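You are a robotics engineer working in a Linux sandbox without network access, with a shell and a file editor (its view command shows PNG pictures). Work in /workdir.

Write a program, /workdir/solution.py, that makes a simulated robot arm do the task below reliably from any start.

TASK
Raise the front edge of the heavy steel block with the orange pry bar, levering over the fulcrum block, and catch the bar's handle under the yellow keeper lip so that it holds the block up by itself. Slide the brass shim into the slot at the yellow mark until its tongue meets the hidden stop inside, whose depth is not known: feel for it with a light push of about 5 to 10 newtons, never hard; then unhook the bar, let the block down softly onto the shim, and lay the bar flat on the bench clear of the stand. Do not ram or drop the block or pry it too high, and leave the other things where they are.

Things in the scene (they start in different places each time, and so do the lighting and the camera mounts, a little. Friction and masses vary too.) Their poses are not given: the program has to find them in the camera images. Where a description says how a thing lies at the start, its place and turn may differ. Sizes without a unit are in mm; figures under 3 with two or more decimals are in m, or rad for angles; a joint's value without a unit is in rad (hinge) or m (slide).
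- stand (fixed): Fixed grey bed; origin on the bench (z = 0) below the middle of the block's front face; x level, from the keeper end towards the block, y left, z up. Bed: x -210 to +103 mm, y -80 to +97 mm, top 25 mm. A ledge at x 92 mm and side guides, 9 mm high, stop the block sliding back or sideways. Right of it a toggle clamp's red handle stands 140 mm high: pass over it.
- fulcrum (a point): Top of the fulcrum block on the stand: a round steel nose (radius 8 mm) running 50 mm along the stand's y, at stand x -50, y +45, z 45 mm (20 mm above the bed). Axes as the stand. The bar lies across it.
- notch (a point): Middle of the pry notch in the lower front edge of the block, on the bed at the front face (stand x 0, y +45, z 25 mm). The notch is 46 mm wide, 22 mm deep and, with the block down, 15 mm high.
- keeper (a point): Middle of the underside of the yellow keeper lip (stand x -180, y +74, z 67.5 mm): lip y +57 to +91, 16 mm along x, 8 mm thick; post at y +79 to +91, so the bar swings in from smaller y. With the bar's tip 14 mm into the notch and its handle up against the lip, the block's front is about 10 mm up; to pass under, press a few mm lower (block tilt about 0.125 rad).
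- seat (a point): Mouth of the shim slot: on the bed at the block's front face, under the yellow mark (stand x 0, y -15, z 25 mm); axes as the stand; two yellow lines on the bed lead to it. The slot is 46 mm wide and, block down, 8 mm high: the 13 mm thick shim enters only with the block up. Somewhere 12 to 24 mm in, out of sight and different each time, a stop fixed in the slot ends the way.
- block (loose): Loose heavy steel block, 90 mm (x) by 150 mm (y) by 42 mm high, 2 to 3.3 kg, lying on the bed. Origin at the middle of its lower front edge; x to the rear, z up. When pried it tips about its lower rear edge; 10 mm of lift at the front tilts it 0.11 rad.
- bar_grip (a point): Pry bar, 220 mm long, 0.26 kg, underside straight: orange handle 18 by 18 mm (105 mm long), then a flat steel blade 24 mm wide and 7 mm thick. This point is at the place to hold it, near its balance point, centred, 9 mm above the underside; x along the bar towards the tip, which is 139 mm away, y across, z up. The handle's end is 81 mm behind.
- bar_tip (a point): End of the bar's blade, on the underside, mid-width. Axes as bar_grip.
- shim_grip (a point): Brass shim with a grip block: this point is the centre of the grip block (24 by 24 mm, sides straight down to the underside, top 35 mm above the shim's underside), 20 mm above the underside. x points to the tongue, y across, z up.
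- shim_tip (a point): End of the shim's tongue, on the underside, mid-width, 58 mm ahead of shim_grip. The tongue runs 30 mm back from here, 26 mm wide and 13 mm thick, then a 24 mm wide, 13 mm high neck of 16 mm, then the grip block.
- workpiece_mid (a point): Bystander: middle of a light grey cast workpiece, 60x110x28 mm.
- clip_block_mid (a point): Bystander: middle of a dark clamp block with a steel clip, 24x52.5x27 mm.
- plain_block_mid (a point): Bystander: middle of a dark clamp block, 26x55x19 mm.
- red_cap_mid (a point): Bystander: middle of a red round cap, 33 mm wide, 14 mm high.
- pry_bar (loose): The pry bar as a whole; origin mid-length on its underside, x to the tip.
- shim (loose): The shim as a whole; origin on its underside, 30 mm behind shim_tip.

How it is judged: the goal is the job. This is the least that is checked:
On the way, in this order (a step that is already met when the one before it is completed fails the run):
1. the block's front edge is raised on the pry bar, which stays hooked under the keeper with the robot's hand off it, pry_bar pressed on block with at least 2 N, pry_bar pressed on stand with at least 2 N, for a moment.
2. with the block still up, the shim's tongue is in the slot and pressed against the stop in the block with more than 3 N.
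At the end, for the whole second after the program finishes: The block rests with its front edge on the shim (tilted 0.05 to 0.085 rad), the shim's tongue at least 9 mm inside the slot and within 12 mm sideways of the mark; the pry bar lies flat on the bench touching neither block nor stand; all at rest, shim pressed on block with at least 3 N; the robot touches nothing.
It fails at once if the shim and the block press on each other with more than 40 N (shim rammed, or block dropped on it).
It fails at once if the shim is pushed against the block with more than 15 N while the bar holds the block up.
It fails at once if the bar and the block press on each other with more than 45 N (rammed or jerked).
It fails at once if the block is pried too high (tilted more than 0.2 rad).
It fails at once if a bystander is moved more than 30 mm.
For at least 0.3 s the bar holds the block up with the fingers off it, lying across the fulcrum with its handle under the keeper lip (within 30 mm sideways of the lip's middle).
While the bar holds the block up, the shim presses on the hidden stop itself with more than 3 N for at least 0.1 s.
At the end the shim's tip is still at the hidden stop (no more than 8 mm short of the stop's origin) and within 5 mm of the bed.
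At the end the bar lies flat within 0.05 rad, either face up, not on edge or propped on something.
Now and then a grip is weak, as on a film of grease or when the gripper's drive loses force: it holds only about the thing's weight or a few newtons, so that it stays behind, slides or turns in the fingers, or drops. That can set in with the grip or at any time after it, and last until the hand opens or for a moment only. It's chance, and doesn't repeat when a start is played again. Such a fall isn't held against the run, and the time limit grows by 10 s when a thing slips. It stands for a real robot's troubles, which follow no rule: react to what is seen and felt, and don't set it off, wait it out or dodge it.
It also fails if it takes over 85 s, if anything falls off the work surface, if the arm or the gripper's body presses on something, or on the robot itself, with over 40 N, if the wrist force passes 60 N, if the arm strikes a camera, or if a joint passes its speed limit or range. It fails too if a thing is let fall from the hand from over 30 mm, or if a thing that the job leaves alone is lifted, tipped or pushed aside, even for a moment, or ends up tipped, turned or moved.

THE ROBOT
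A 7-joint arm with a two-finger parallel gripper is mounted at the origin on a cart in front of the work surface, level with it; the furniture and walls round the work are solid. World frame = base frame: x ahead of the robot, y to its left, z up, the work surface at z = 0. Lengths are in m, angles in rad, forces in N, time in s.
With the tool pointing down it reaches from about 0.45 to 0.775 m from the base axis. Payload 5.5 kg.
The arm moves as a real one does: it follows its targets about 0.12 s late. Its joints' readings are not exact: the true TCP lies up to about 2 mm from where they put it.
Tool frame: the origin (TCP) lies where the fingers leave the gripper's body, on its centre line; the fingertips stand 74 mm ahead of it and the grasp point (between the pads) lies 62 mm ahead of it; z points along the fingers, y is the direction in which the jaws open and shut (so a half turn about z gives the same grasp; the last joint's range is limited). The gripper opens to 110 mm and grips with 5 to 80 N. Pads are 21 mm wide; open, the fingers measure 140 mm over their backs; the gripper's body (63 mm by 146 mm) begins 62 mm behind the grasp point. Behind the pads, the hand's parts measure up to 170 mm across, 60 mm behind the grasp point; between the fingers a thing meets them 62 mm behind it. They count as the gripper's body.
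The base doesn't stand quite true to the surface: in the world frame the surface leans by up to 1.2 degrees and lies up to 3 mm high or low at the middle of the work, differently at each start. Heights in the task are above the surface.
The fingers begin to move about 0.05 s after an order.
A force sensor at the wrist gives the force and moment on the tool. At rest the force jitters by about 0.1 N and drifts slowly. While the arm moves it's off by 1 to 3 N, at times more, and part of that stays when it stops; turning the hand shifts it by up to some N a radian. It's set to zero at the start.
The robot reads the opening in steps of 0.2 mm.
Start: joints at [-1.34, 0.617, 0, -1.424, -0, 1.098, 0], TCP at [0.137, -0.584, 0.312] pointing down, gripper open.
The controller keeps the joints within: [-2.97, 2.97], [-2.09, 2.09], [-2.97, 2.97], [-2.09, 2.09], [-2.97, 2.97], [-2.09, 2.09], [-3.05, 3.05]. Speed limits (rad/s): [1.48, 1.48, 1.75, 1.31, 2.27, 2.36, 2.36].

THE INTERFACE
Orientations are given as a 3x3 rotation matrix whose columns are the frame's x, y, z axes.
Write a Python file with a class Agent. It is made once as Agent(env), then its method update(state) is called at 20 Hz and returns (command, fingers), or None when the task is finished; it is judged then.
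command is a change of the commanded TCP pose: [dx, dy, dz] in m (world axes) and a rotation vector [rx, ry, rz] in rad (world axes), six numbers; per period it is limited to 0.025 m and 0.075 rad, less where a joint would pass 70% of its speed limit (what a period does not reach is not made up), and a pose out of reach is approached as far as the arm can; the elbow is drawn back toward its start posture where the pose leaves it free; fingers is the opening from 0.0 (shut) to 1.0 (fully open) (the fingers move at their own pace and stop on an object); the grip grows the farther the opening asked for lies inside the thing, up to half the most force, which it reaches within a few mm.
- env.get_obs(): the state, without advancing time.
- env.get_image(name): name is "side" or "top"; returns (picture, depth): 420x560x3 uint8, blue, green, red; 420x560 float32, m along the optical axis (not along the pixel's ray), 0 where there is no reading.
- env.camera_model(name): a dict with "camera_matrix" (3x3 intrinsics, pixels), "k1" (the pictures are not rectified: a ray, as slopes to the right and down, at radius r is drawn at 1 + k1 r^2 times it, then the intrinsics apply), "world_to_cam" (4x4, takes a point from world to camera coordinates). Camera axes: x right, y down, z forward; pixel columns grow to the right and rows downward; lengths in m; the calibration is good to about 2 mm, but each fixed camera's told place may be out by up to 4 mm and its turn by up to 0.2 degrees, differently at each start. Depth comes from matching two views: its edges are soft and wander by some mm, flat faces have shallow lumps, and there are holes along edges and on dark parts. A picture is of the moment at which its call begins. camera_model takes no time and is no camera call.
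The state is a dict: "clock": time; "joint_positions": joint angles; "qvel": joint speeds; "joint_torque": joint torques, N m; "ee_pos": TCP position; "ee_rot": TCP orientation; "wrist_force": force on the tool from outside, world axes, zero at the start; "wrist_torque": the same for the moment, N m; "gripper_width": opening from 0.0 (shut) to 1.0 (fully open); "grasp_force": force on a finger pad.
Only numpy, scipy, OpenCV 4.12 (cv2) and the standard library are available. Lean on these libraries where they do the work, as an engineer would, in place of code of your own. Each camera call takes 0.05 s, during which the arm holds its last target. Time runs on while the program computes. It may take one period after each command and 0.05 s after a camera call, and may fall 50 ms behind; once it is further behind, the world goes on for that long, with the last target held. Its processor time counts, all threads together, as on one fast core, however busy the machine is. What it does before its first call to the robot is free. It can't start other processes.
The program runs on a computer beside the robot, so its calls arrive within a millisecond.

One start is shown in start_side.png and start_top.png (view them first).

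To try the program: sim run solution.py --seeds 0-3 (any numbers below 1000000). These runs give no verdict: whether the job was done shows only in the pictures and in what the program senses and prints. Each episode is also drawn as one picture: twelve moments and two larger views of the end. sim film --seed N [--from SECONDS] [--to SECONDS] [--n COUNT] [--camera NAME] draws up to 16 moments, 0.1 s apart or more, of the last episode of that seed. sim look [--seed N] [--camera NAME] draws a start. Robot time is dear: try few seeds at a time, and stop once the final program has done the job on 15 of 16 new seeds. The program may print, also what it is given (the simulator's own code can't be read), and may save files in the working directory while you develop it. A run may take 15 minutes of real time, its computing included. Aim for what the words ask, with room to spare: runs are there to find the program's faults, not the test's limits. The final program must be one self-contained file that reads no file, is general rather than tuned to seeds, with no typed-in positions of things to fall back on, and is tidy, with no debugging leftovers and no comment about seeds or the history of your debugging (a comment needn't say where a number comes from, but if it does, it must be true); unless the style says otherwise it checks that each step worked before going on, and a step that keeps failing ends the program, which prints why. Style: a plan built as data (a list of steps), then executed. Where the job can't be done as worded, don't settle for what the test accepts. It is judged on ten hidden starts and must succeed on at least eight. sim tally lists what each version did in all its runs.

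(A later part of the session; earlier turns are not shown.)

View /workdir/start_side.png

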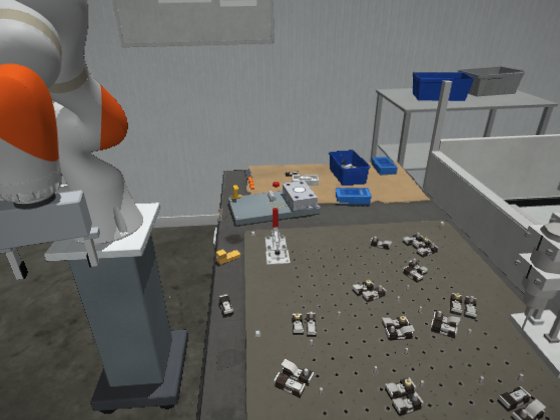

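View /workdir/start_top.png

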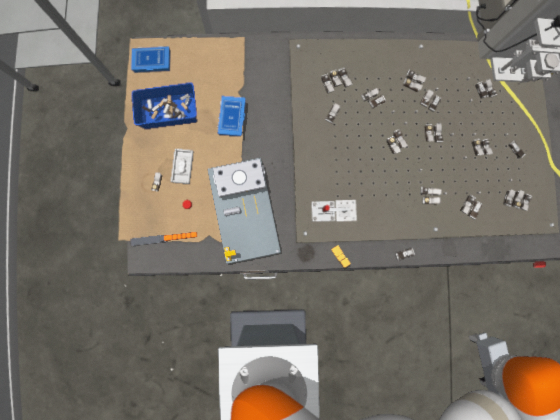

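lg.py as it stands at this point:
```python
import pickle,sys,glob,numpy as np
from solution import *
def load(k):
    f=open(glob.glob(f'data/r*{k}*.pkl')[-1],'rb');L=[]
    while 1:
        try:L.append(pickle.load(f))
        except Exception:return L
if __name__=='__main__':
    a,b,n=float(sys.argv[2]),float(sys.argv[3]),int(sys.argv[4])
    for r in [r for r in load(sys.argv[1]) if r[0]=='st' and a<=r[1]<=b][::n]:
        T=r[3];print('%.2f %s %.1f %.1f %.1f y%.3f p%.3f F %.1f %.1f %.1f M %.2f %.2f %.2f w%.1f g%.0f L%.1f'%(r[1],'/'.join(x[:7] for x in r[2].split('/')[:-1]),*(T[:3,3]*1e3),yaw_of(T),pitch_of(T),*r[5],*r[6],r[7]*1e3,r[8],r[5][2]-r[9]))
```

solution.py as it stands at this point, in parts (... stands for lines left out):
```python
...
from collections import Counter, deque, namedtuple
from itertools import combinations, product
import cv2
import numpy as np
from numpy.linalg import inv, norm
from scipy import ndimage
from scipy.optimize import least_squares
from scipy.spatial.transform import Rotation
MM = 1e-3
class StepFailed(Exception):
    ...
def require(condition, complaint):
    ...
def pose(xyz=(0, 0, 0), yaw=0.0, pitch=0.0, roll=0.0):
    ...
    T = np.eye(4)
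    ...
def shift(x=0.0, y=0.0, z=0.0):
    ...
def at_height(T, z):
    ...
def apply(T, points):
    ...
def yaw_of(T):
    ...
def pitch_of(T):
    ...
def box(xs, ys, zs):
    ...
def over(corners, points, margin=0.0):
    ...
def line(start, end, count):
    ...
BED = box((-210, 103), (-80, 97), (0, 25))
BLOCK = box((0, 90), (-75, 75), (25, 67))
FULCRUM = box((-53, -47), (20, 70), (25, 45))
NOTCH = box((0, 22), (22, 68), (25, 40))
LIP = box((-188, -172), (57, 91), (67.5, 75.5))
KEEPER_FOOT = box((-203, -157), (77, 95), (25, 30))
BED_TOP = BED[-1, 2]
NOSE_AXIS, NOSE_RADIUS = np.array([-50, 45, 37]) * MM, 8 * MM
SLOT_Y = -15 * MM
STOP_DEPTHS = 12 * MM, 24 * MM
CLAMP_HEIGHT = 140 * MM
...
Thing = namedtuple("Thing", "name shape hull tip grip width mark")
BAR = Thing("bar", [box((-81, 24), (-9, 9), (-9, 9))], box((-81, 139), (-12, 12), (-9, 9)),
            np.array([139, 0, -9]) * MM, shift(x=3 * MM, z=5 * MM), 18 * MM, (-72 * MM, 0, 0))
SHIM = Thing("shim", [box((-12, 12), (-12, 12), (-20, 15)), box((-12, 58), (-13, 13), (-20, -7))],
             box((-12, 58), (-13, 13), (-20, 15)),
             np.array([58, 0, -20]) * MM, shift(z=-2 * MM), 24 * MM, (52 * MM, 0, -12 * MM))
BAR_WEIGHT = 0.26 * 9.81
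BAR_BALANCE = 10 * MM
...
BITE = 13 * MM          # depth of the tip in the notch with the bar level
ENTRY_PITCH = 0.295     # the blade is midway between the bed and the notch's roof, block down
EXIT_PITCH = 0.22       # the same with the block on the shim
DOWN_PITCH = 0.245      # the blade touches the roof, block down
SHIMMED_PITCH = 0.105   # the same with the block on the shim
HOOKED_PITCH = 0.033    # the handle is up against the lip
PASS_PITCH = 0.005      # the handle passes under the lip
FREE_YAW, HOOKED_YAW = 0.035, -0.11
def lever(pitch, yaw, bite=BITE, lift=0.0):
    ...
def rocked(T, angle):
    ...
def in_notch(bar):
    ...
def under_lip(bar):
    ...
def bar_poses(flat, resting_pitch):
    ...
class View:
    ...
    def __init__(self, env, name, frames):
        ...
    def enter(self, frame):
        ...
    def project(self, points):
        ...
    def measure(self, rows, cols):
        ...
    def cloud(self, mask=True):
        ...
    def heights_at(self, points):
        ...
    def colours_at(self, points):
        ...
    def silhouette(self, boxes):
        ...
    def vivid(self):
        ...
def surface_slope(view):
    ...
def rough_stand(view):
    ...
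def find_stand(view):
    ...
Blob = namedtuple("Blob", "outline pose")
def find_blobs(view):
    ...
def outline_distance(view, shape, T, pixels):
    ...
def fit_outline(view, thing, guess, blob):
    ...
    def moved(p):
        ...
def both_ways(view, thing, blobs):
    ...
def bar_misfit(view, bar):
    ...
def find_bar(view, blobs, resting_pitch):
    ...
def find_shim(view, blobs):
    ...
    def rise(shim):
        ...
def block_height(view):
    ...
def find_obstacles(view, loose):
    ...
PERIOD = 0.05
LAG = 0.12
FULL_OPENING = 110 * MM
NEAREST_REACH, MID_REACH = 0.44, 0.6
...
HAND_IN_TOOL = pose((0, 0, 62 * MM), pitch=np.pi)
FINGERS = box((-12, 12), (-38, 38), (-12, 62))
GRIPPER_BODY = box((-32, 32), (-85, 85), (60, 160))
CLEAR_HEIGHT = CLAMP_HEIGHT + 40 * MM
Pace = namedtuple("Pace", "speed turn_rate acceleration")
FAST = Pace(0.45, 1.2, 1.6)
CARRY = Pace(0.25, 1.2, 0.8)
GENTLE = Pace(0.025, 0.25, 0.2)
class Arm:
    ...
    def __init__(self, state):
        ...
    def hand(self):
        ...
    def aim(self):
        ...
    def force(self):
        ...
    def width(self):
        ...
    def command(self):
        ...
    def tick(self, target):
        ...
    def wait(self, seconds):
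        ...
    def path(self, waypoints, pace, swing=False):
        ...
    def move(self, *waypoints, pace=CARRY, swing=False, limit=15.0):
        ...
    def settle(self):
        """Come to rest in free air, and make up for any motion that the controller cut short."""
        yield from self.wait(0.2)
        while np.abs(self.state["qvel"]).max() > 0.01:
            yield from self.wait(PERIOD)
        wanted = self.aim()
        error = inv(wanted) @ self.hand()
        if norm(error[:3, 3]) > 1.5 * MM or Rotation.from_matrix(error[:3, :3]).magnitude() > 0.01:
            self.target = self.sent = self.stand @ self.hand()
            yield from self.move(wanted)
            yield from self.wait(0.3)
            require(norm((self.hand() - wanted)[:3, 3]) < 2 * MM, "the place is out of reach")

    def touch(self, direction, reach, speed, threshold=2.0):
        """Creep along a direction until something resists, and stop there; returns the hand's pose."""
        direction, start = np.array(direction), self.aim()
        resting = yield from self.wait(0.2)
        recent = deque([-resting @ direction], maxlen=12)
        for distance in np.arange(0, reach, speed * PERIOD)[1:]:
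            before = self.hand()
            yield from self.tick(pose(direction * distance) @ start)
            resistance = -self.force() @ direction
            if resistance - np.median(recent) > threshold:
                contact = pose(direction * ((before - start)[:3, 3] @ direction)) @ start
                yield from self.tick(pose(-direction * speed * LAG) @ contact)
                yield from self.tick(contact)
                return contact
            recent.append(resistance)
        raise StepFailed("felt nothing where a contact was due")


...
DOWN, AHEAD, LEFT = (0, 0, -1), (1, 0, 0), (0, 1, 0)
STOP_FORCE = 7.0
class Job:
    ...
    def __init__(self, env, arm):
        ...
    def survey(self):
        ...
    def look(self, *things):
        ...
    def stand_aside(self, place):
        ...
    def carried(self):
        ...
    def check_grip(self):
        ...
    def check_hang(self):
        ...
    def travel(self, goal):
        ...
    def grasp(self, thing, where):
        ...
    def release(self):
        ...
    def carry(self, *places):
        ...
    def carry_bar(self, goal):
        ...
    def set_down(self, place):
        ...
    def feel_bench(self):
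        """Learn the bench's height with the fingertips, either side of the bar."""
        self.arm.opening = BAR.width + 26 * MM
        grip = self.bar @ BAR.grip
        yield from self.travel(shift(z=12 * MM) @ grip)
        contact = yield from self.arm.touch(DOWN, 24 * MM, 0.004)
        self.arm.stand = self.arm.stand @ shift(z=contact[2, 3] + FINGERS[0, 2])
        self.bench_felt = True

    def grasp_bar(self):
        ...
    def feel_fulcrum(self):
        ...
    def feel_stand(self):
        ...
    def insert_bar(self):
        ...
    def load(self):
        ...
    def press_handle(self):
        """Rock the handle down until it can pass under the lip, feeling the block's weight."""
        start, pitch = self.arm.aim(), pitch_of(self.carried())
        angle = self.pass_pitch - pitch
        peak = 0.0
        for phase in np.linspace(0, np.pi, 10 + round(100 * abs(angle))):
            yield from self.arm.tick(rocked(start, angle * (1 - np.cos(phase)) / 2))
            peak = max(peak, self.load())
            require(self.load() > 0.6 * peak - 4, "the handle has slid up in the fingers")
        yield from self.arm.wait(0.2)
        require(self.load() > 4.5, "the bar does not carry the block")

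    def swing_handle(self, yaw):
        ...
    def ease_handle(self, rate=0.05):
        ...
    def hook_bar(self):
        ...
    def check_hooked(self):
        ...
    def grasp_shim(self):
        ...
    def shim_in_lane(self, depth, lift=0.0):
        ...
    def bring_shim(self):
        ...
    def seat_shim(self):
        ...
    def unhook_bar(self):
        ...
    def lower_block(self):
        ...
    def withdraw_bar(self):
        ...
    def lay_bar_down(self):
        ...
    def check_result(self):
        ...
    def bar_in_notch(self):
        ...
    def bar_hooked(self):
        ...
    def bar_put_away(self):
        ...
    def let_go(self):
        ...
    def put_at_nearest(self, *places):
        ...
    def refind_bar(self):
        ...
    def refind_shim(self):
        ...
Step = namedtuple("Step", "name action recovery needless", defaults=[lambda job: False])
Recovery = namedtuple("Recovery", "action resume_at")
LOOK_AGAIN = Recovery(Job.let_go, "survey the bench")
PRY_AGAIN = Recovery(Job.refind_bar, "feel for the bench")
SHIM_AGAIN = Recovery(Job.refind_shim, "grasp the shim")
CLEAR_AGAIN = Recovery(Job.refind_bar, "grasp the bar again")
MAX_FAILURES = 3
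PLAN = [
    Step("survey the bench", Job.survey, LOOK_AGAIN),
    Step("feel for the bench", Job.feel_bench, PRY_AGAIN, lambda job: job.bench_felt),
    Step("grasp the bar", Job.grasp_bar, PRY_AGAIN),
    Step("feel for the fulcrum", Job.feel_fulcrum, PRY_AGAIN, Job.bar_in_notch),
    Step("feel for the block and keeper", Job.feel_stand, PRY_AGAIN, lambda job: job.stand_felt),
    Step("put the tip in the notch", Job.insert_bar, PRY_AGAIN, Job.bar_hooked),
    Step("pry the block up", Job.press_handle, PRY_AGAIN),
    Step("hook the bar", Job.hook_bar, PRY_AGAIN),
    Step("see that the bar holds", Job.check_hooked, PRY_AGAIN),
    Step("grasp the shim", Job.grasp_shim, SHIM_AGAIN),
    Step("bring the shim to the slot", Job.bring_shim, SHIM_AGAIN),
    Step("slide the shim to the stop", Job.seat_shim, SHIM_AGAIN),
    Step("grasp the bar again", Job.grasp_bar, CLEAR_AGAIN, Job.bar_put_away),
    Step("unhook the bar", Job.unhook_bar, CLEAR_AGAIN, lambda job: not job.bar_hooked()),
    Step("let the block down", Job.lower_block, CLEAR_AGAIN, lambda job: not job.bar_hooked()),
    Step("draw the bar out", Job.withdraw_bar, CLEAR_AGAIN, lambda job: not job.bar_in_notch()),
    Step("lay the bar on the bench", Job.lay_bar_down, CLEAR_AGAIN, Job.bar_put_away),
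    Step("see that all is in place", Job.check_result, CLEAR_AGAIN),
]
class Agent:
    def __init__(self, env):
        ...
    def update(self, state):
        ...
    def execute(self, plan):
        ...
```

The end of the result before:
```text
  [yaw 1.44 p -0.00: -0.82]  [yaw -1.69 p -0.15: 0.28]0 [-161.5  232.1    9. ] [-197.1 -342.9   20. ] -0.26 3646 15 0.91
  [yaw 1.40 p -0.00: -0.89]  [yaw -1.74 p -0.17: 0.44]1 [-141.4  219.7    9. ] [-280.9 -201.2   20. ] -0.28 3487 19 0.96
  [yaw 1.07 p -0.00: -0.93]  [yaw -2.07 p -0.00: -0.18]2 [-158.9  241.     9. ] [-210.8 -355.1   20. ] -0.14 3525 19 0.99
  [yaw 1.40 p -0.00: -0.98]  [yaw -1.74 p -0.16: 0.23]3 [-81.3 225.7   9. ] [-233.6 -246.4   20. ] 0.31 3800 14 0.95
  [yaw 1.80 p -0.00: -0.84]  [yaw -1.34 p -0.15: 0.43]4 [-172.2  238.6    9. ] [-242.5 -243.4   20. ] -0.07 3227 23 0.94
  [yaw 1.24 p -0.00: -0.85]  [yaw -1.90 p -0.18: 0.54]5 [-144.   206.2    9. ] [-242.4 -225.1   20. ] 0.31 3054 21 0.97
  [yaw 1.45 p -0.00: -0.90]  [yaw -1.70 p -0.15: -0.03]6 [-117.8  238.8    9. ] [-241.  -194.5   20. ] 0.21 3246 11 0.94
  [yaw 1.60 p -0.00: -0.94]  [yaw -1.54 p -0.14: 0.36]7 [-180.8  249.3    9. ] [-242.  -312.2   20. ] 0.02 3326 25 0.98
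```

```bash
cd /workdir; ls; cat solution.py parts/devtail.py > dev.py; time sim run dev.py --seeds 3
```

```text
cap.py
data
lg.py
o.txt
off.py
parts
pics
solution.py
start_side.png
start_top.png
v1.py
v2.py
v3.py
v4.py
v5.py
v6.py
x1.py
seed 3: ran (47.78 s, 0.38 s of it while the program computed)
  peaks (forces smoothed over 0.04 s; joint_speed as a share of its limit): {'wrist_N': 18.44, 'joint_speed': 0.56}
  printed:
    log 13532_87534
       stand moved [0. 0. 1.] 
       stand moved [ 0.   0.  -1.4] grip x 3.0
       stand moved [ 3.4  3.  -0. ] grip x -0.5
    Could not pry the block up: the handle has slid up in the fingers. Trying again.
       at 30.0833
       look: tilt 0.009 bar (-120.6 39.4 72.0 y0.044 p0.245) tip [12.  45.3 29.6] shimtip [-178.3 -228.8    0. ]
    Could not pry the block up: the handle has slid up in the fingers. Trying again.
       at 38.8333
       look: tilt 0.002 bar (-121.8 39.4 72.3 y0.037 p0.245) tip [10.8 44.3 29.8] shimtip [-178.3 -228.8    0. ]
    Giving up: could not pry the block up: the handle has slid up in the fingers.
       survey 0.0, feel_bench 0.7, grasp_bar 16.3, feel_fulcrum 17.4, feel_stand 22.4, insert_bar 27.4, press_handle 29.4, refind_bar 30.1, grasp_bar 34.5, insert_bar 37.7, press_handle 38.2, refind_bar 38.8, grasp_bar 42.1, insert_bar 45.3, press_handle 45.8,  46.5
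seed 3 drawn, picture: /workdir/pics/film_11_3.png
1 run

real	0m27.416s
user	0m0.022s
sys	0m0.009s
```

```bash
cd /workdir; python3 lg.py 13532 0 17.5 10; python3 lg.py 13532 20.8 29.4 2;  python3 lg.py 13532 29.4 31.6 1
```

```text
0.00 survey/wait -560.4 -524.0 261.2 y-1.511 p0.002 F 0.0 0.0 0.0 M -0.00 -0.00 -0.01 w110.1 g0 L0.0
1.13 feel_be/travel/move -545.2 -522.1 259.8 y-1.470 p0.003 F -0.9 0.2 -0.8 M -0.02 0.07 -0.01 w44.1 g0 L-0.8
1.63 feel_be/travel/move -454.2 -501.7 251.7 y-1.217 p0.007 F -1.7 -1.3 0.4 M -0.04 0.05 -0.01 w44.0 g0 L0.4
2.13 feel_be/travel/move -306.9 -432.8 237.7 y-0.769 p0.014 F -1.0 -1.6 0.8 M -0.04 -0.00 -0.00 w44.0 g0 L0.8
2.63 feel_be/travel/move -159.5 -294.8 220.9 y-0.202 p0.018 F 2.5 -0.6 -2.5 M -0.03 -0.04 0.01 w44.0 g0 L-2.5
3.13 feel_be/travel/move -68.2 -109.8 204.6 y0.390 p0.016 F -0.3 0.6 -0.4 M 0.02 -0.04 0.00 w44.0 g0 L-0.4
3.63 feel_be/travel/move -47.9 66.0 191.5 y0.908 p0.009 F 0.8 -0.2 -0.5 M 0.04 0.01 0.00 w44.0 g0 L-0.5
4.13 feel_be/travel/move -66.7 184.7 183.1 y1.264 p0.003 F 0.4 0.2 -1.0 M 0.04 0.03 -0.00 w44.0 g0 L-1.0
4.63 feel_be/travel/move -80.2 228.1 162.0 y1.399 p-0.001 F -1.3 1.0 2.9 M 0.02 0.05 0.01 w44.0 g0 L2.9
5.13 feel_be/travel/settle/wait -81.1 228.6 30.3 y1.402 p0.000 F 0.3 -0.4 -3.0 M 0.01 0.04 -0.01 w44.0 g0 L-3.0
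5.63 feel_be/travel/settle/wait -80.8 228.6 26.0 y1.402 p0.000 F -0.2 -0.2 -0.3 M -0.01 0.03 -0.00 w44.0 g0 L-0.3
6.13 feel_be/travel/settle/wait -80.8 228.6 26.0 y1.402 p-0.000 F -0.1 0.0 -0.2 M 0.01 0.03 -0.00 w44.0 g0 L-0.2
6.63 feel_be/travel/settle/wait -80.8 228.6 26.0 y1.402 p0.000 F 0.0 0.1 -0.2 M 0.00 0.04 -0.01 w44.0 g0 L-0.2
7.13 feel_be/travel/settle/wait -80.8 228.6 26.0 y1.402 p0.000 F -0.2 -0.0 -0.2 M 0.01 0.02 0.00 w44.0 g0 L-0.2
7.63 feel_be/travel/settle/wait -80.8 228.6 26.0 y1.402 p-0.000 F 0.0 -0.1 -0.3 M -0.01 0.04 -0.01 w44.0 g0 L-0.3
8.13 feel_be/travel/settle/wait -80.8 228.6 26.0 y1.402 p0.000 F -0.2 -0.1 -0.2 M 0.01 0.03 0.00 w44.0 g0 L-0.2
8.63 feel_be/travel/settle/wait -80.8 228.6 26.0 y1.402 p-0.000 F -0.2 0.1 -0.5 M 0.00 0.03 0.00 w44.0 g0 L-0.5
9.13 feel_be/travel/settle/wait -80.8 228.6 26.0 y1.402 p0.000 F -0.1 -0.1 -0.3 M 0.00 0.03 0.00 w44.0 g0 L-0.3
9.63 feel_be/travel/settle/wait -80.8 228.6 26.0 y1.402 p0.000 F -0.3 -0.0 -0.2 M -0.00 0.03 0.00 w44.0 g0 L-0.2
10.13 feel_be/travel/settle/wait -80.8 228.6 26.0 y1.402 p0.000 F -0.4 -0.1 -0.0 M -0.01 0.02 -0.00 w44.0 g0 L-0.0
10.63 feel_be/travel/settle/wait -80.8 228.6 26.0 y1.402 p-0.000 F -0.3 0.1 -0.2 M -0.01 0.04 0.01 w44.0 g0 L-0.2
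11.13 feel_be/travel/settle/wait -80.8 228.6 26.0 y1.402 p-0.000 F -0.1 -0.0 -0.2 M 0.00 0.04 -0.01 w44.0 g0 L-0.2
11.63 feel_be/travel/settle/wait -80.8 228.6 26.0 y1.402 p0.000 F -0.3 0.0 -0.2 M -0.00 0.04 -0.01 w44.0 g0 L-0.2
12.13 feel_be/travel/settle/wait -80.8 228.6 26.0 y1.402 p-0.000 F -0.2 -0.0 -0.3 M -0.01 0.04 -0.00 w44.0 g0 L-0.3
12.63 feel_be/touch/wait -80.8 228.6 26.0 y1.402 p-0.000 F -0.3 0.0 -0.2 M -0.02 0.04 0.00 w44.0 g0 L-0.2
13.13 feel_be/touch -80.8 228.6 25.2 y1.402 p-0.000 F -0.3 -0.2 -0.1 M 0.00 0.03 0.00 w44.0 g0 L-0.1
13.63 feel_be/touch -80.8 228.6 23.2 y1.402 p0.000 F -0.1 0.0 -0.4 M -0.00 0.03 -0.00 w44.0 g0 L-0.4
14.13 feel_be/touch -80.8 228.6 21.2 y1.402 p-0.000 F -0.5 0.1 -0.2 M 0.00 0.03 -0.01 w44.0 g0 L-0.2
14.63 feel_be/touch -80.8 228.6 19.2 y1.402 p-0.000 F -0.6 -0.1 -0.3 M -0.01 0.03 -0.00 w44.0 g0 L-0.3
15.13 feel_be/touch -80.8 228.6 17.2 y1.402 p-0.000 F -0.5 -0.1 -0.2 M -0.02 0.04 -0.02 w44.0 g0 L-0.2
15.63 feel_be/touch -80.8 228.6 15.2 y1.402 p-0.000 F 0.0 -0.2 -0.1 M -0.01 0.03 -0.02 w44.0 g0 L-0.1
16.13 feel_be/touch -80.8 228.6 13.2 y1.402 p-0.000 F -0.2 -0.4 -0.2 M -0.00 0.02 -0.00 w44.0 g0 L-0.2
16.63 grasp_b/grasp/wait -80.8 228.6 13.7 y1.402 p-0.000 F -0.5 -0.1 0.0 M 0.00 0.04 -0.00 w34.1 g0 L0.0
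17.13 grasp_b/grasp/wait -80.8 228.6 14.0 y1.402 p-0.000 F -0.6 -0.1 -0.5 M 0.00 0.03 0.01 w20.5 g0 L0.0
20.83 feel_fu/settle/wait -149.6 24.7 67.4 y0.150 p0.000 F 0.1 -0.4 -4.2 M -0.01 0.07 -0.01 w17.8 g40 L-3.7
20.93 feel_fu/settle/wait -149.7 24.7 63.7 y0.150 p0.001 F 0.2 -0.1 -3.1 M -0.00 0.05 0.00 w17.8 g40 L-2.6
21.03 feel_fu/touch/wait -149.6 24.6 63.1 y0.150 p0.000 F 0.0 0.0 -2.8 M -0.02 0.04 -0.01 w17.8 g40 L-2.2
21.18 feel_fu/touch/wait -149.5 24.7 63.0 y0.150 p0.000 F -0.1 0.0 -3.0 M -0.01 0.06 -0.01 w17.8 g40 L-2.5
21.28 feel_fu/touch -149.6 24.7 63.0 y0.150 p0.000 F -0.2 -0.1 -2.7 M -0.02 0.05 -0.01 w17.8 g40 L-2.2
21.38 feel_fu/touch -149.6 24.7 62.8 y0.150 p0.000 F -0.1 -0.1 -2.6 M -0.01 0.08 -0.01 w17.8 g40 L-2.1
21.48 feel_fu/touch -149.5 24.7 62.4 y0.150 p0.000 F 0.1 -0.0 -2.8 M -0.01 0.06 0.01 w17.8 g40 L-2.3
21.58 feel_fu/touch -149.5 24.7 61.8 y0.150 p0.000 F -0.1 -0.1 -2.5 M -0.01 0.06 0.01 w17.8 g40 L-2.0
21.68 feel_fu/touch -149.6 24.7 61.2 y0.150 p0.000 F -0.2 -0.1 -2.6 M -0.01 0.06 0.00 w17.8 g40 L-2.1
21.78 feel_fu/touch -149.5 24.7 60.6 y0.150 p0.000 F -0.1 -0.0 -2.6 M -0.01 0.06 -0.00 w17.8 g40 L-2.1
21.88 feel_fu/touch -149.6 24.7 60.0 y0.150 p0.000 F 0.2 0.1 -2.5 M -0.00 0.05 -0.00 w17.8 g40 L-2.0
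21.98 feel_fu/touch -149.6 24.7 59.4 y0.150 p0.000 F -0.2 -0.1 -2.7 M -0.01 0.06 -0.01 w17.8 g40 L-2.2
22.08 feel_fu/touch -149.5 24.7 58.8 y0.150 p0.000 F -0.1 -0.1 -3.0 M -0.00 0.06 -0.00 w17.8 g40 L-2.5
22.18 feel_fu/touch -149.6 24.7 58.2 y0.150 p0.000 F -0.2 -0.2 -2.6 M 0.01 0.05 0.00 w17.8 g40 L-2.1
22.28 feel_fu/touch -149.5 24.7 57.6 y0.150 p0.000 F -0.4 0.2 -1.2 M 0.03 0.00 -0.00 w17.8 g40 L-0.7
22.38 feel_fu/touch -149.5 24.7 57.1 y0.150 p-0.000 F -1.0 0.1 0.2 M 0.06 -0.15 0.00 w17.8 g40 L0.7
22.48 feel_st/move -149.5 24.7 59.1 y0.150 p0.000 F -0.6 -0.1 -1.6 M -0.01 -0.03 -0.02 w17.8 g40 L-1.1
22.58 feel_st/move -149.3 24.7 60.5 y0.150 p0.000 F -0.5 -0.4 -3.7 M -0.00 0.09 -0.01 w17.8 g40 L-3.2
22.68 feel_st/move -148.5 24.6 65.3 y0.150 p0.000 F -0.2 -0.7 -1.7 M -0.02 0.04 -0.01 w17.8 g40 L-1.2
22.78 feel_st/touch/wait -147.6 24.7 69.0 y0.150 p-0.000 F 0.4 0.0 -2.2 M -0.00 0.03 0.01 w17.8 g40 L-1.7
22.88 feel_st/touch/wait -147.5 24.7 69.8 y0.150 p0.000 F -0.2 0.1 -3.0 M -0.01 0.05 0.00 w17.8 g40 L-2.5
22.98 feel_st/touch -147.5 24.7 69.9 y0.150 p0.000 F 0.1 0.2 -3.1 M 0.00 0.06 0.01 w17.8 g40 L-2.6
23.08 feel_st/touch -147.1 24.7 69.9 y0.150 p0.000 F -0.1 0.1 -3.0 M -0.01 0.05 -0.00 w17.8 g40 L-2.5
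23.18 feel_st/touch -146.4 24.7 70.0 y0.150 p0.000 F -0.0 0.1 -2.5 M -0.01 0.05 0.00 w17.8 g40 L-2.0
23.28 feel_st/touch -145.6 24.7 70.0 y0.150 p0.000 F 0.2 0.0 -3.0 M -0.01 0.07 0.00 w17.8 g40 L-2.5
23.38 feel_st/touch -144.8 24.7 69.9 y0.150 p0.000 F 0.1 -0.2 -2.9 M -0.01 0.04 0.01 w17.8 g40 L-2.4
23.48 feel_st/touch -144.0 24.7 70.0 y0.150 p0.000 F -0.1 0.2 -3.1 M 0.00 0.06 -0.00 w17.8 g40 L-2.6
23.58 feel_st/touch -143.2 24.7 69.9 y0.150 p0.000 F -0.3 -0.2 -3.3 M -0.00 0.05 0.01 w17.8 g40 L-2.8
23.68 feel_st/touch -142.4 24.7 70.0 y0.150 p0.000 F -0.2 -0.1 -3.0 M 0.01 0.06 -0.01 w17.8 g40 L-2.5
23.78 feel_st/touch -141.6 24.7 70.0 y0.150 p0.000 F -0.4 0.1 -3.0 M -0.02 0.07 -0.00 w17.8 g40 L-2.4
23.88 feel_st/touch -140.8 24.7 69.9 y0.150 p0.000 F -0.3 0.3 -2.5 M -0.00 0.07 -0.01 w17.8 g40 L-2.0
23.98 feel_st/touch -140.0 24.7 69.9 y0.150 p0.000 F -0.4 -0.1 -2.8 M -0.00 0.06 -0.01 w17.8 g40 L-2.3
24.08 feel_st/touch -139.2 24.7 70.0 y0.150 p0.000 F 0.0 0.2 -2.8 M -0.01 0.07 0.01 w17.8 g40 L-2.3
24.18 feel_st/touch -138.4 24.7 69.9 y0.150 p0.000 F -0.4 0.2 -2.9 M -0.00 0.07 0.00 w17.8 g40 L-2.4
24.28 feel_st/touch -137.6 24.7 70.0 y0.150 p0.000 F -0.2 0.1 -2.8 M -0.02 0.06 0.00 w17.8 g40 L-2.3
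24.38 feel_st/touch -136.8 24.7 69.9 y0.150 p0.000 F -0.3 0.4 -2.8 M -0.01 0.04 0.01 w17.8 g40 L-2.3
24.48 feel_st/touch -136.2 24.7 69.9 y0.150 p0.001 F -3.9 -0.3 -2.3 M -0.05 0.70 -0.00 w17.8 g40 L-1.8
24.58 feel_st/move -136.3 24.7 69.9 y0.150 p0.001 F -0.8 0.0 -2.5 M 0.01 0.15 -0.00 w17.8 g40 L-2.0
24.68 feel_st/move -136.9 24.7 70.0 y0.150 p0.000 F 0.8 -0.3 -2.7 M 0.01 -0.02 -0.01 w17.8 g40 L-2.2
24.78 feel_st/move -139.3 24.7 70.0 y0.150 p0.000 F -0.6 -0.5 -2.9 M -0.03 0.08 0.01 w17.8 g40 L-2.4
24.88 feel_st/move -141.0 26.0 70.3 y0.139 p0.000 F -0.5 -0.9 -2.6 M -0.06 0.07 0.00 w17.8 g40 L-2.1
24.98 feel_st/move -141.3 30.0 71.1 y0.110 p0.000 F -0.2 0.9 -3.4 M -0.03 0.06 0.01 w17.8 g40 L-2.9
25.08 feel_st/move -141.2 34.8 72.2 y0.075 p0.000 F -0.1 0.7 -3.2 M 0.07 0.05 -0.01 w17.8 g40 L-2.7
25.18 feel_st/touch/wait -141.1 37.6 72.8 y0.056 p0.000 F 0.5 0.3 -2.4 M 0.04 0.04 -0.00 w17.8 g40 L-1.9
25.28 feel_st/touch/wait -141.0 38.1 72.9 y0.051 p0.000 F 0.0 0.1 -3.1 M -0.00 0.05 -0.00 w17.8 g40 L-2.6
25.38 feel_st/touch -141.0 38.2 73.0 y0.050 p0.000 F 0.0 -0.3 -3.0 M -0.02 0.05 0.01 w17.8 g40 L-2.5
25.48 feel_st/touch -141.0 38.7 73.0 y0.050 p0.000 F -0.1 -0.6 -2.7 M -0.01 0.06 0.01 w17.8 g40 L-2.2
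25.58 feel_st/touch -141.1 39.4 72.9 y0.050 p0.000 F -0.3 0.0 -2.9 M -0.00 0.05 0.01 w17.8 g40 L-2.4
25.68 feel_st/touch -141.1 40.2 72.9 y0.050 p0.000 F -0.3 -0.5 -2.7 M 0.00 0.07 0.00 w17.8 g40 L-2.2
25.78 feel_st/touch -141.1 41.0 72.9 y0.050 p0.000 F -0.2 0.0 -2.6 M 0.00 0.07 0.00 w17.8 g40 L-2.1
25.88 feel_st/touch -141.1 41.8 73.0 y0.050 p0.000 F -0.1 -0.3 -2.5 M 0.01 0.05 0.00 w17.8 g40 L-2.0
25.98 feel_st/touch -141.1 42.5 72.9 y0.050 p0.000 F -0.0 -0.3 -3.5 M -0.02 0.05 0.01 w17.8 g40 L-3.0
26.08 feel_st/touch -141.1 43.4 72.9 y0.050 p0.000 F -0.4 0.2 -3.4 M -0.01 0.06 -0.00 w17.8 g40 L-2.9
26.18 feel_st/touch -141.1 44.2 73.0 y0.050 p0.000 F 0.2 0.0 -2.9 M -0.01 0.06 -0.01 w17.8 g40 L-2.4
26.28 feel_st/touch -141.1 45.0 73.0 y0.050 p0.000 F -0.1 0.0 -3.0 M 0.00 0.07 -0.00 w17.8 g40 L-2.5
26.38 feel_st/touch -141.1 45.8 72.9 y0.050 p0.000 F 0.1 -0.4 -3.0 M -0.01 0.05 -0.01 w17.8 g40 L-2.5
26.48 feel_st/touch -141.1 46.5 72.9 y0.050 p0.000 F 0.0 -0.2 -3.0 M -0.01 0.05 0.01 w17.8 g40 L-2.4
26.58 feel_st/touch -141.1 47.4 73.0 y0.050 p0.000 F -0.3 -0.1 -2.8 M -0.00 0.05 -0.00 w17.8 g40 L-2.3
26.68 feel_st/touch -141.1 48.1 73.0 y0.050 p0.000 F -0.0 -0.1 -2.9 M 0.00 0.07 0.01 w17.8 g40 L-2.4
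26.78 feel_st/touch -141.1 49.0 72.9 y0.050 p0.000 F 0.1 -0.0 -3.0 M -0.01 0.05 -0.00 w17.8 g40 L-2.5
26.88 feel_st/touch -141.1 49.7 72.9 y0.050 p0.000 F 0.1 -0.4 -2.8 M -0.01 0.05 0.00 w17.8 g40 L-2.3
26.98 feel_st/touch -141.1 50.6 72.9 y0.050 p0.000 F 0.1 -0.5 -3.1 M 0.01 0.04 -0.01 w17.8 g40 L-2.6
27.08 feel_st/touch -141.1 51.3 72.9 y0.050 p0.000 F -0.2 -0.4 -2.9 M -0.00 0.05 -0.01 w17.8 g40 L-2.4
27.18 feel_st/touch -141.1 52.2 72.9 y0.050 p0.000 F -0.2 -0.5 -3.2 M -0.02 0.05 -0.00 w17.8 g40 L-2.7
27.28 feel_st/touch -141.1 52.9 73.0 y0.050 p0.000 F -0.4 -3.3 -3.1 M -0.64 0.07 0.12 w17.8 g40 L-2.6
27.38 insert_/move -144.4 49.7 72.9 y0.050 p0.000 F -0.2 -0.1 -2.8 M -0.00 0.06 -0.01 w17.8 g40 L-2.3
27.48 insert_/move -144.5 49.4 73.1 y0.050 p0.003 F -1.2 -0.1 -3.3 M -0.00 0.08 0.00 w17.8 g40 L-2.7
27.58 insert_/move -143.9 48.7 74.2 y0.049 p0.029 F -1.3 -0.1 -4.4 M 0.00 0.07 0.01 w17.8 g40 L-3.9
27.68 insert_/move -142.1 46.9 76.9 y0.046 p0.088 F -1.0 -1.0 -2.6 M 0.01 -0.10 -0.01 w17.8 g40 L-2.1
27.78 insert_/move -139.7 44.4 80.5 y0.043 p0.164 F -0.5 -0.8 -2.6 M -0.00 -0.28 -0.01 w17.8 g40 L-2.1
27.88 insert_/move -137.4 42.1 84.0 y0.039 p0.236 F 1.1 0.2 -3.1 M -0.02 -0.46 0.00 w17.8 g40 L-2.6
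27.98 insert_/wait -136.1 40.7 86.2 y0.037 p0.279 F 1.6 -0.8 -3.4 M -0.03 -0.54 0.00 w17.8 g40 L-2.9
28.08 insert_/wait -135.9 40.2 86.9 y0.037 p0.292 F 0.1 -0.1 -3.1 M 0.01 -0.53 -0.01 w17.8 g40 L-2.6
28.18 insert_/wait -136.0 40.1 87.0 y0.037 p0.294 F -0.1 0.1 -3.2 M 0.02 -0.51 0.00 w17.8 g40 L-2.7
28.28 insert_/move -136.0 40.1 87.1 y0.037 p0.295 F -0.2 -0.0 -3.0 M 0.00 -0.53 -0.01 w17.8 g40 L-2.4
28.38 insert_/move -135.9 40.1 87.1 y0.037 p0.295 F -0.4 -0.0 -3.0 M -0.02 -0.52 -0.01 w17.8 g40 L-2.4
28.48 insert_/move -135.6 40.1 87.0 y0.037 p0.295 F -0.4 0.2 -2.8 M 0.00 -0.51 0.01 w17.8 g40 L-2.2
28.58 insert_/move -134.7 40.1 86.7 y0.037 p0.295 F -0.3 0.1 -3.2 M 0.00 -0.50 -0.00 w17.8 g40 L-2.6
28.68 insert_/move -133.2 40.1 86.2 y0.037 p0.295 F -0.4 0.3 -2.8 M -0.01 -0.52 -0.01 w17.8 g40 L-2.3
28.78 insert_/move -131.3 40.1 85.5 y0.037 p0.295 F -0.3 0.2 -2.3 M -0.01 -0.51 -0.01 w17.8 g40 L-1.7
28.88 insert_/move -129.1 40.1 84.8 y0.037 p0.295 F -0.0 0.2 -3.1 M -0.00 -0.52 -0.00 w17.8 g40 L-2.5
28.98 insert_/move -126.8 40.1 84.0 y0.037 p0.295 F -0.3 -0.4 -2.6 M 0.00 -0.53 -0.00 w17.8 g40 L-2.1
29.08 insert_/move -124.5 40.1 83.3 y0.037 p0.295 F -0.2 -0.2 -2.8 M 0.00 -0.54 -0.00 w17.8 g40 L-2.2
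29.18 insert_/move -122.5 40.1 82.6 y0.037 p0.295 F -0.3 0.2 -3.2 M 0.00 -0.54 0.01 w17.8 g40 L-2.6
29.28 insert_/move -120.8 40.1 82.0 y0.037 p0.295 F -0.3 0.0 -2.6 M 0.00 -0.54 -0.00 w17.8 g40 L-2.0
29.38 insert_/move -119.6 40.1 81.6 y0.037 p0.295 F -0.2 0.1 -2.4 M -0.01 -0.54 -0.00 w17.8 g40 L-1.9
29.43 press_h -119.3 40.1 81.5 y0.037 p0.295 F 0.2 -0.0 -2.5 M -0.01 -0.56 0.00 w17.8 g40 L-1.9
29.48 press_h -119.1 40.1 81.4 y0.037 p0.295 F -0.0 0.1 -2.7 M -0.00 -0.54 -0.01 w17.8 g40 L-2.1
29.53 press_h -119.0 40.1 81.4 y0.037 p0.295 F -0.2 -0.0 -2.7 M -0.01 -0.54 -0.00 w17.8 g40 L-2.1
29.58 press_h -118.9 40.1 81.4 y0.037 p0.295 F 0.2 -0.0 -2.7 M 0.00 -0.55 0.01 w17.8 g40 L-2.2
29.63 press_h -118.9 40.1 81.3 y0.037 p0.294 F 0.2 0.0 -2.8 M 0.02 -0.53 0.00 w17.8 g40 L-2.2
29.68 press_h -119.0 40.1 81.2 y0.037 p0.292 F 0.3 0.1 -2.7 M -0.01 -0.52 -0.00 w17.8 g40 L-2.1
29.73 press_h -119.1 40.1 81.0 y0.037 p0.290 F 0.0 0.2 -2.6 M 0.00 -0.52 0.01 w17.8 g40 L-2.0
29.78 press_h -119.2 40.1 80.8 y0.037 p0.287 F 0.2 0.2 -2.8 M 0.01 -0.53 -0.00 w17.8 g40 L-2.2
29.83 press_h -119.3 40.1 80.5 y0.036 p0.283 F -0.0 0.0 -2.8 M -0.00 -0.50 -0.00 w17.8 g40 L-2.2
29.88 press_h -119.5 40.1 80.1 y0.036 p0.277 F 0.4 -0.4 -2.5 M -0.00 -0.50 -0.01 w17.8 g40 L-2.0
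29.93 press_h -119.7 40.1 79.7 y0.036 p0.271 F 0.5 -0.3 -2.4 M -0.01 -0.48 -0.02 w17.8 g40 L-1.8
29.98 press_h -120.0 40.1 79.2 y0.036 p0.265 F -0.1 -0.3 -2.8 M -0.01 -0.46 0.00 w17.8 g40 L-2.2
30.03 press_h -120.2 40.1 78.6 y0.036 p0.257 F 0.3 0.3 -3.1 M 0.00 -0.38 -0.02 w17.8 g40 L-2.6
30.08 refind_/let_go/wait -120.5 40.1 78.0 y0.036 p0.249 F -0.1 0.2 -4.8 M -0.02 -0.28 0.00 w17.8 g40 L-4.2
30.13 refind_/let_go/wait -120.9 40.1 77.4 y0.036 p0.240 F -0.3 -0.2 -5.7 M -0.01 -0.19 -0.01 w17.8 g40 L-5.1
30.18 refind_/let_go/wait -121.2 40.1 76.9 y0.036 p0.235 F -0.9 -0.1 -6.2 M -0.01 -0.11 0.02 w17.8 g40 L-5.7
30.23 refind_/let_go/wait -121.3 40.1 76.7 y0.036 p0.232 F -0.3 -0.1 -6.2 M -0.02 -0.11 -0.00 w17.8 g40 L-5.6
30.28 refind_/let_go/wait -121.3 40.1 76.7 y0.036 p0.231 F 0.1 -0.3 -5.7 M -0.03 -0.15 -0.01 w17.8 g40 L-5.1
30.33 refind_/let_go/wait -121.3 40.1 76.6 y0.036 p0.230 F -0.1 -0.3 -5.7 M -0.01 -0.08 -0.00 w17.8 g40 L-5.2
30.38 refind_/let_go/ease_ha -121.3 40.1 76.6 y0.036 p0.230 F 0.0 -0.4 -5.6 M -0.02 -0.07 -0.01 w17.8 g40 L-5.0
30.43 refind_/let_go/ease_ha -121.3 40.1 76.6 y0.036 p0.230 F 0.1 -0.3 -5.5 M -0.04 -0.06 -0.01 w17.8 g40 L-4.9
30.48 refind_/let_go/release/wait -121.3 40.1 76.6 y0.036 p0.230 F -0.1 -0.4 -5.3 M -0.02 -0.04 -0.00 w17.8 g40 L-4.7
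30.53 refind_/let_go/release/wait -121.3 40.1 76.6 y0.036 p0.230 F -0.3 -0.3 -5.3 M -0.03 -0.02 -0.00 w17.8 g40 L-4.7
30.58 refind_/let_go/release/wait -121.2 40.1 76.7 y0.036 p0.229 F 0.1 -0.3 -0.1 M 0.00 -0.31 0.01 w23.3 g0 L0.5
30.63 refind_/let_go/release/wait -121.1 40.1 76.7 y0.036 p0.229 F 0.0 -0.1 -0.2 M 0.00 -0.30 -0.01 w25.6 g0 L0.4
30.68 refind_/let_go/release/wait -121.1 40.1 76.7 y0.036 p0.229 F -0.0 0.0 -0.2 M -0.00 -0.31 -0.00 w26.6 g0 L0.3
30.73 refind_/let_go/release/wait -121.1 40.1 76.7 y0.036 p0.229 F 0.0 -0.1 -0.3 M -0.00 -0.31 0.00 w26.9 g0 L0.3
30.78 refind_/stand_a/travel/move -121.1 40.1 76.7 y0.036 p0.229 F -0.0 -0.0 -0.2 M -0.01 -0.31 -0.00 w26.9 g0 L0.4
30.83 refind_/stand_a/travel/move -121.1 40.1 76.7 y0.036 p0.229 F -0.1 0.0 -0.7 M -0.00 -0.32 -0.00 w26.9 g0 L-0.1
30.88 refind_/stand_a/travel/move -121.2 40.1 77.5 y0.036 p0.229 F 0.4 -0.2 -2.2 M -0.01 -0.34 -0.02 w26.9 g0 L-1.6
30.93 refind_/stand_a/travel/move -121.3 40.2 80.1 y0.036 p0.230 F 0.1 -0.1 -3.4 M -0.01 -0.35 0.01 w26.9 g0 L-2.8
30.98 refind_/stand_a/travel/move -121.4 40.2 85.7 y0.036 p0.230 F -0.7 -0.3 -3.2 M -0.00 -0.35 0.00 w26.9 g0 L-2.6
31.03 refind_/stand_a/travel/move -121.3 40.1 94.2 y0.036 p0.230 F 0.4 0.2 -2.0 M -0.01 -0.35 -0.00 w26.9 g0 L-1.4
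31.08 refind_/stand_a/travel/move -121.2 40.1 105.3 y0.036 p0.230 F 0.4 -0.7 -2.0 M -0.00 -0.32 -0.00 w26.9 g0 L-1.4
31.13 refind_/stand_a/travel/move -121.1 40.2 118.0 y0.036 p0.230 F 0.0 0.0 0.0 M 0.02 -0.33 -0.01 w26.9 g0 L0.6
31.18 refind_/stand_a/travel/move -121.0 40.2 131.6 y0.036 p0.230 F -0.6 1.0 0.6 M 0.01 -0.32 0.00 w26.9 g0 L1.2
31.23 refind_/stand_a/travel/move -120.9 40.1 144.9 y0.036 p0.229 F -0.7 0.9 1.1 M 0.00 -0.30 -0.01 w26.9 g0 L1.6
31.28 refind_/stand_a/travel/move -120.8 39.9 156.9 y0.036 p0.229 F 0.2 2.1 1.9 M 0.07 -0.29 -0.02 w26.9 g0 L2.5
31.33 refind_/stand_a/travel/move -120.7 38.9 166.7 y0.036 p0.227 F 1.3 1.5 1.9 M 0.12 -0.28 -0.03 w26.9 g0 L2.5
31.38 refind_/stand_a/travel/move -120.8 36.1 173.6 y0.037 p0.225 F 1.4 2.8 2.2 M 0.14 -0.26 -0.03 w26.9 g0 L2.7
31.43 refind_/stand_a/travel/move -120.9 31.0 177.3 y0.037 p0.221 F 1.3 2.6 1.8 M 0.14 -0.29 -0.03 w26.9 g0 L2.3
31.48 refind_/stand_a/travel/move -121.4 23.5 178.9 y0.037 p0.215 F 0.3 3.2 0.1 M 0.14 -0.30 -0.04 w26.9 g0 L0.7
31.53 refind_/stand_a/travel/move -121.9 13.7 179.5 y0.037 p0.207 F 0.9 3.5 -0.0 M 0.14 -0.30 -0.03 w26.9 g0 L0.6
31.58 refind_/stand_a/travel/move -122.9 1.7 179.6 y0.037 p0.198 F 0.7 1.3 0.7 M 0.11 -0.30 -0.02 w26.9 g0 L1.3
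```

```bash
cd /workdir; python3 - <<'E'
s=open('solution.py').read()
s=s.replace("""        yield from self.wait(0.2)
        while np.abs(self.state["qvel"]).max() > 0.01:
            yield from self.wait(PERIOD)
""","""        yield from self.wait(0.3)
""")
s=s.replace("""            yield from self.arm.tick(rocked(start, angle * (1 - np.cos(phase)) / 2))
            peak = max(peak, self.load())
            require(self.load() > 0.6 * peak - 4, "the handle has slid up in the fingers")
""","""            share = (1 - np.cos(phase)) / 2
            sink = min(1, 5 * share) * (pitch > 0.1) * 0.7 * MM
            yield from self.arm.tick(shift(z=-sink) @ rocked(start, angle * share))
""")
s=s.replace("shift(z=12 * MM) @ grip)","shift(z=7 * MM) @ grip)").replace("DOWN, 24 * MM, 0.004","DOWN, 20 * MM, 0.004")
open('solution.py','w').write(s)
E
cat solution.py parts/devtail.py > dev.py; time sim run dev.py --seeds 2
```

```text
seed 2: ran (83.03 s, 0.33 s of it while the program computed)
  peaks (forces smoothed over 0.04 s; joint_speed as a share of its limit): {'wrist_N': 28.7, 'joint_speed': 0.57}
  printed:
    log 04849_87582
       stand moved [ 0.   0.  -1.4] 
       stand moved [0.  0.  0.4] grip x 3.0
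       stand moved [-2.7 -1.4  0. ] grip x 5.5
       look: tilt 0.125 bar (-123.9 59.6 56.4 y-0.135 p0.033) tip [13.5 40.9 42.9] shimtip [-153.3 -363.3    0. ]
    Could not bring the shim to the slot: the grip on the shim has gone weak. Trying again.
       at 29.8833
       look: tilt 0.129 bar (-124.9 60.3 56.2 y-0.110 p0.029) tip [13.  45.  43.2] shimtip [-152.3 -363.2    0. ]
    Could not bring the shim to the slot: the grip on the shim has gone weak. Trying again.
       at 38.4333
       look: tilt 0.120 bar (-124.9 60.3 56.2 y-0.110 p0.029) tip [13.  45.  43.2] shimtip [-151.6 -364.1    0. ]
       look: tilt 0.084 bar (-157.8 240.2 9.0 y1.063 p-0.000) tip [-90.2 361.6   0. ] shimtip [ 22.2 -16.   25. ]
    Could not see that all is in place: the shim is not to be seen. Trying again.
       at 75.9833
       look: tilt 0.074 bar (-157.8 240.2 9.0 y1.065 p-0.000) tip [-90.5 361.8   0. ] shimtip [ 22.2 -16.   25. ]
       look: tilt 0.087 bar (-157.8 240.2 9.0 y1.063 p-0.000) tip [-90.2 361.6   0. ] shimtip [ 22.2 -16.   25. ]
    Could not see that all is in place: the shim is not to be seen. Trying again.
       at 78.7833
       look: tilt 0.088 bar (-157.8 240.2 9.0 y1.065 p-0.000) tip [-90.5 361.8   0. ] shimtip [ 22.2 -16.   25. ]
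       look: tilt 0.083 bar (-157.8 240.2 9.0 y1.065 p-0.000) tip [-90.5 361.8  -0. ] shimtip [ 22.2 -16.   25. ]
    Giving up: could not see that all is in place: the shim is not to be seen.
       survey 0.0, feel_bench 0.6, grasp_bar 8.2, feel_fulcrum 9.3, feel_stand 13.9, insert_bar 18.3, press_handle 20.4, hook_bar 22.5, check_hooked 24.9, grasp_shim 27.4, bring_shim 29.8, refind_shim 29.9, grasp_shim 35.0, bring_shim 38.4, refind_shim 38.4, grasp_shim 43.6, bring_shim 46.9, seat_shim 52.3, grasp_bar 60.9, unhook_bar 63.7, lower_block 65.9, withdraw_bar 67.9, lay_bar_down 69.2, check_result 74.3, refind_bar 76.0, check_result 77.5, refind_bar 78.8, check_result 80.3,  81.6
seed 2 drawn, picture: /workdir/pics/film_12_2.png
1 run

real	0m59.472s
user	0m0.020s
sys	0m0.010s
```

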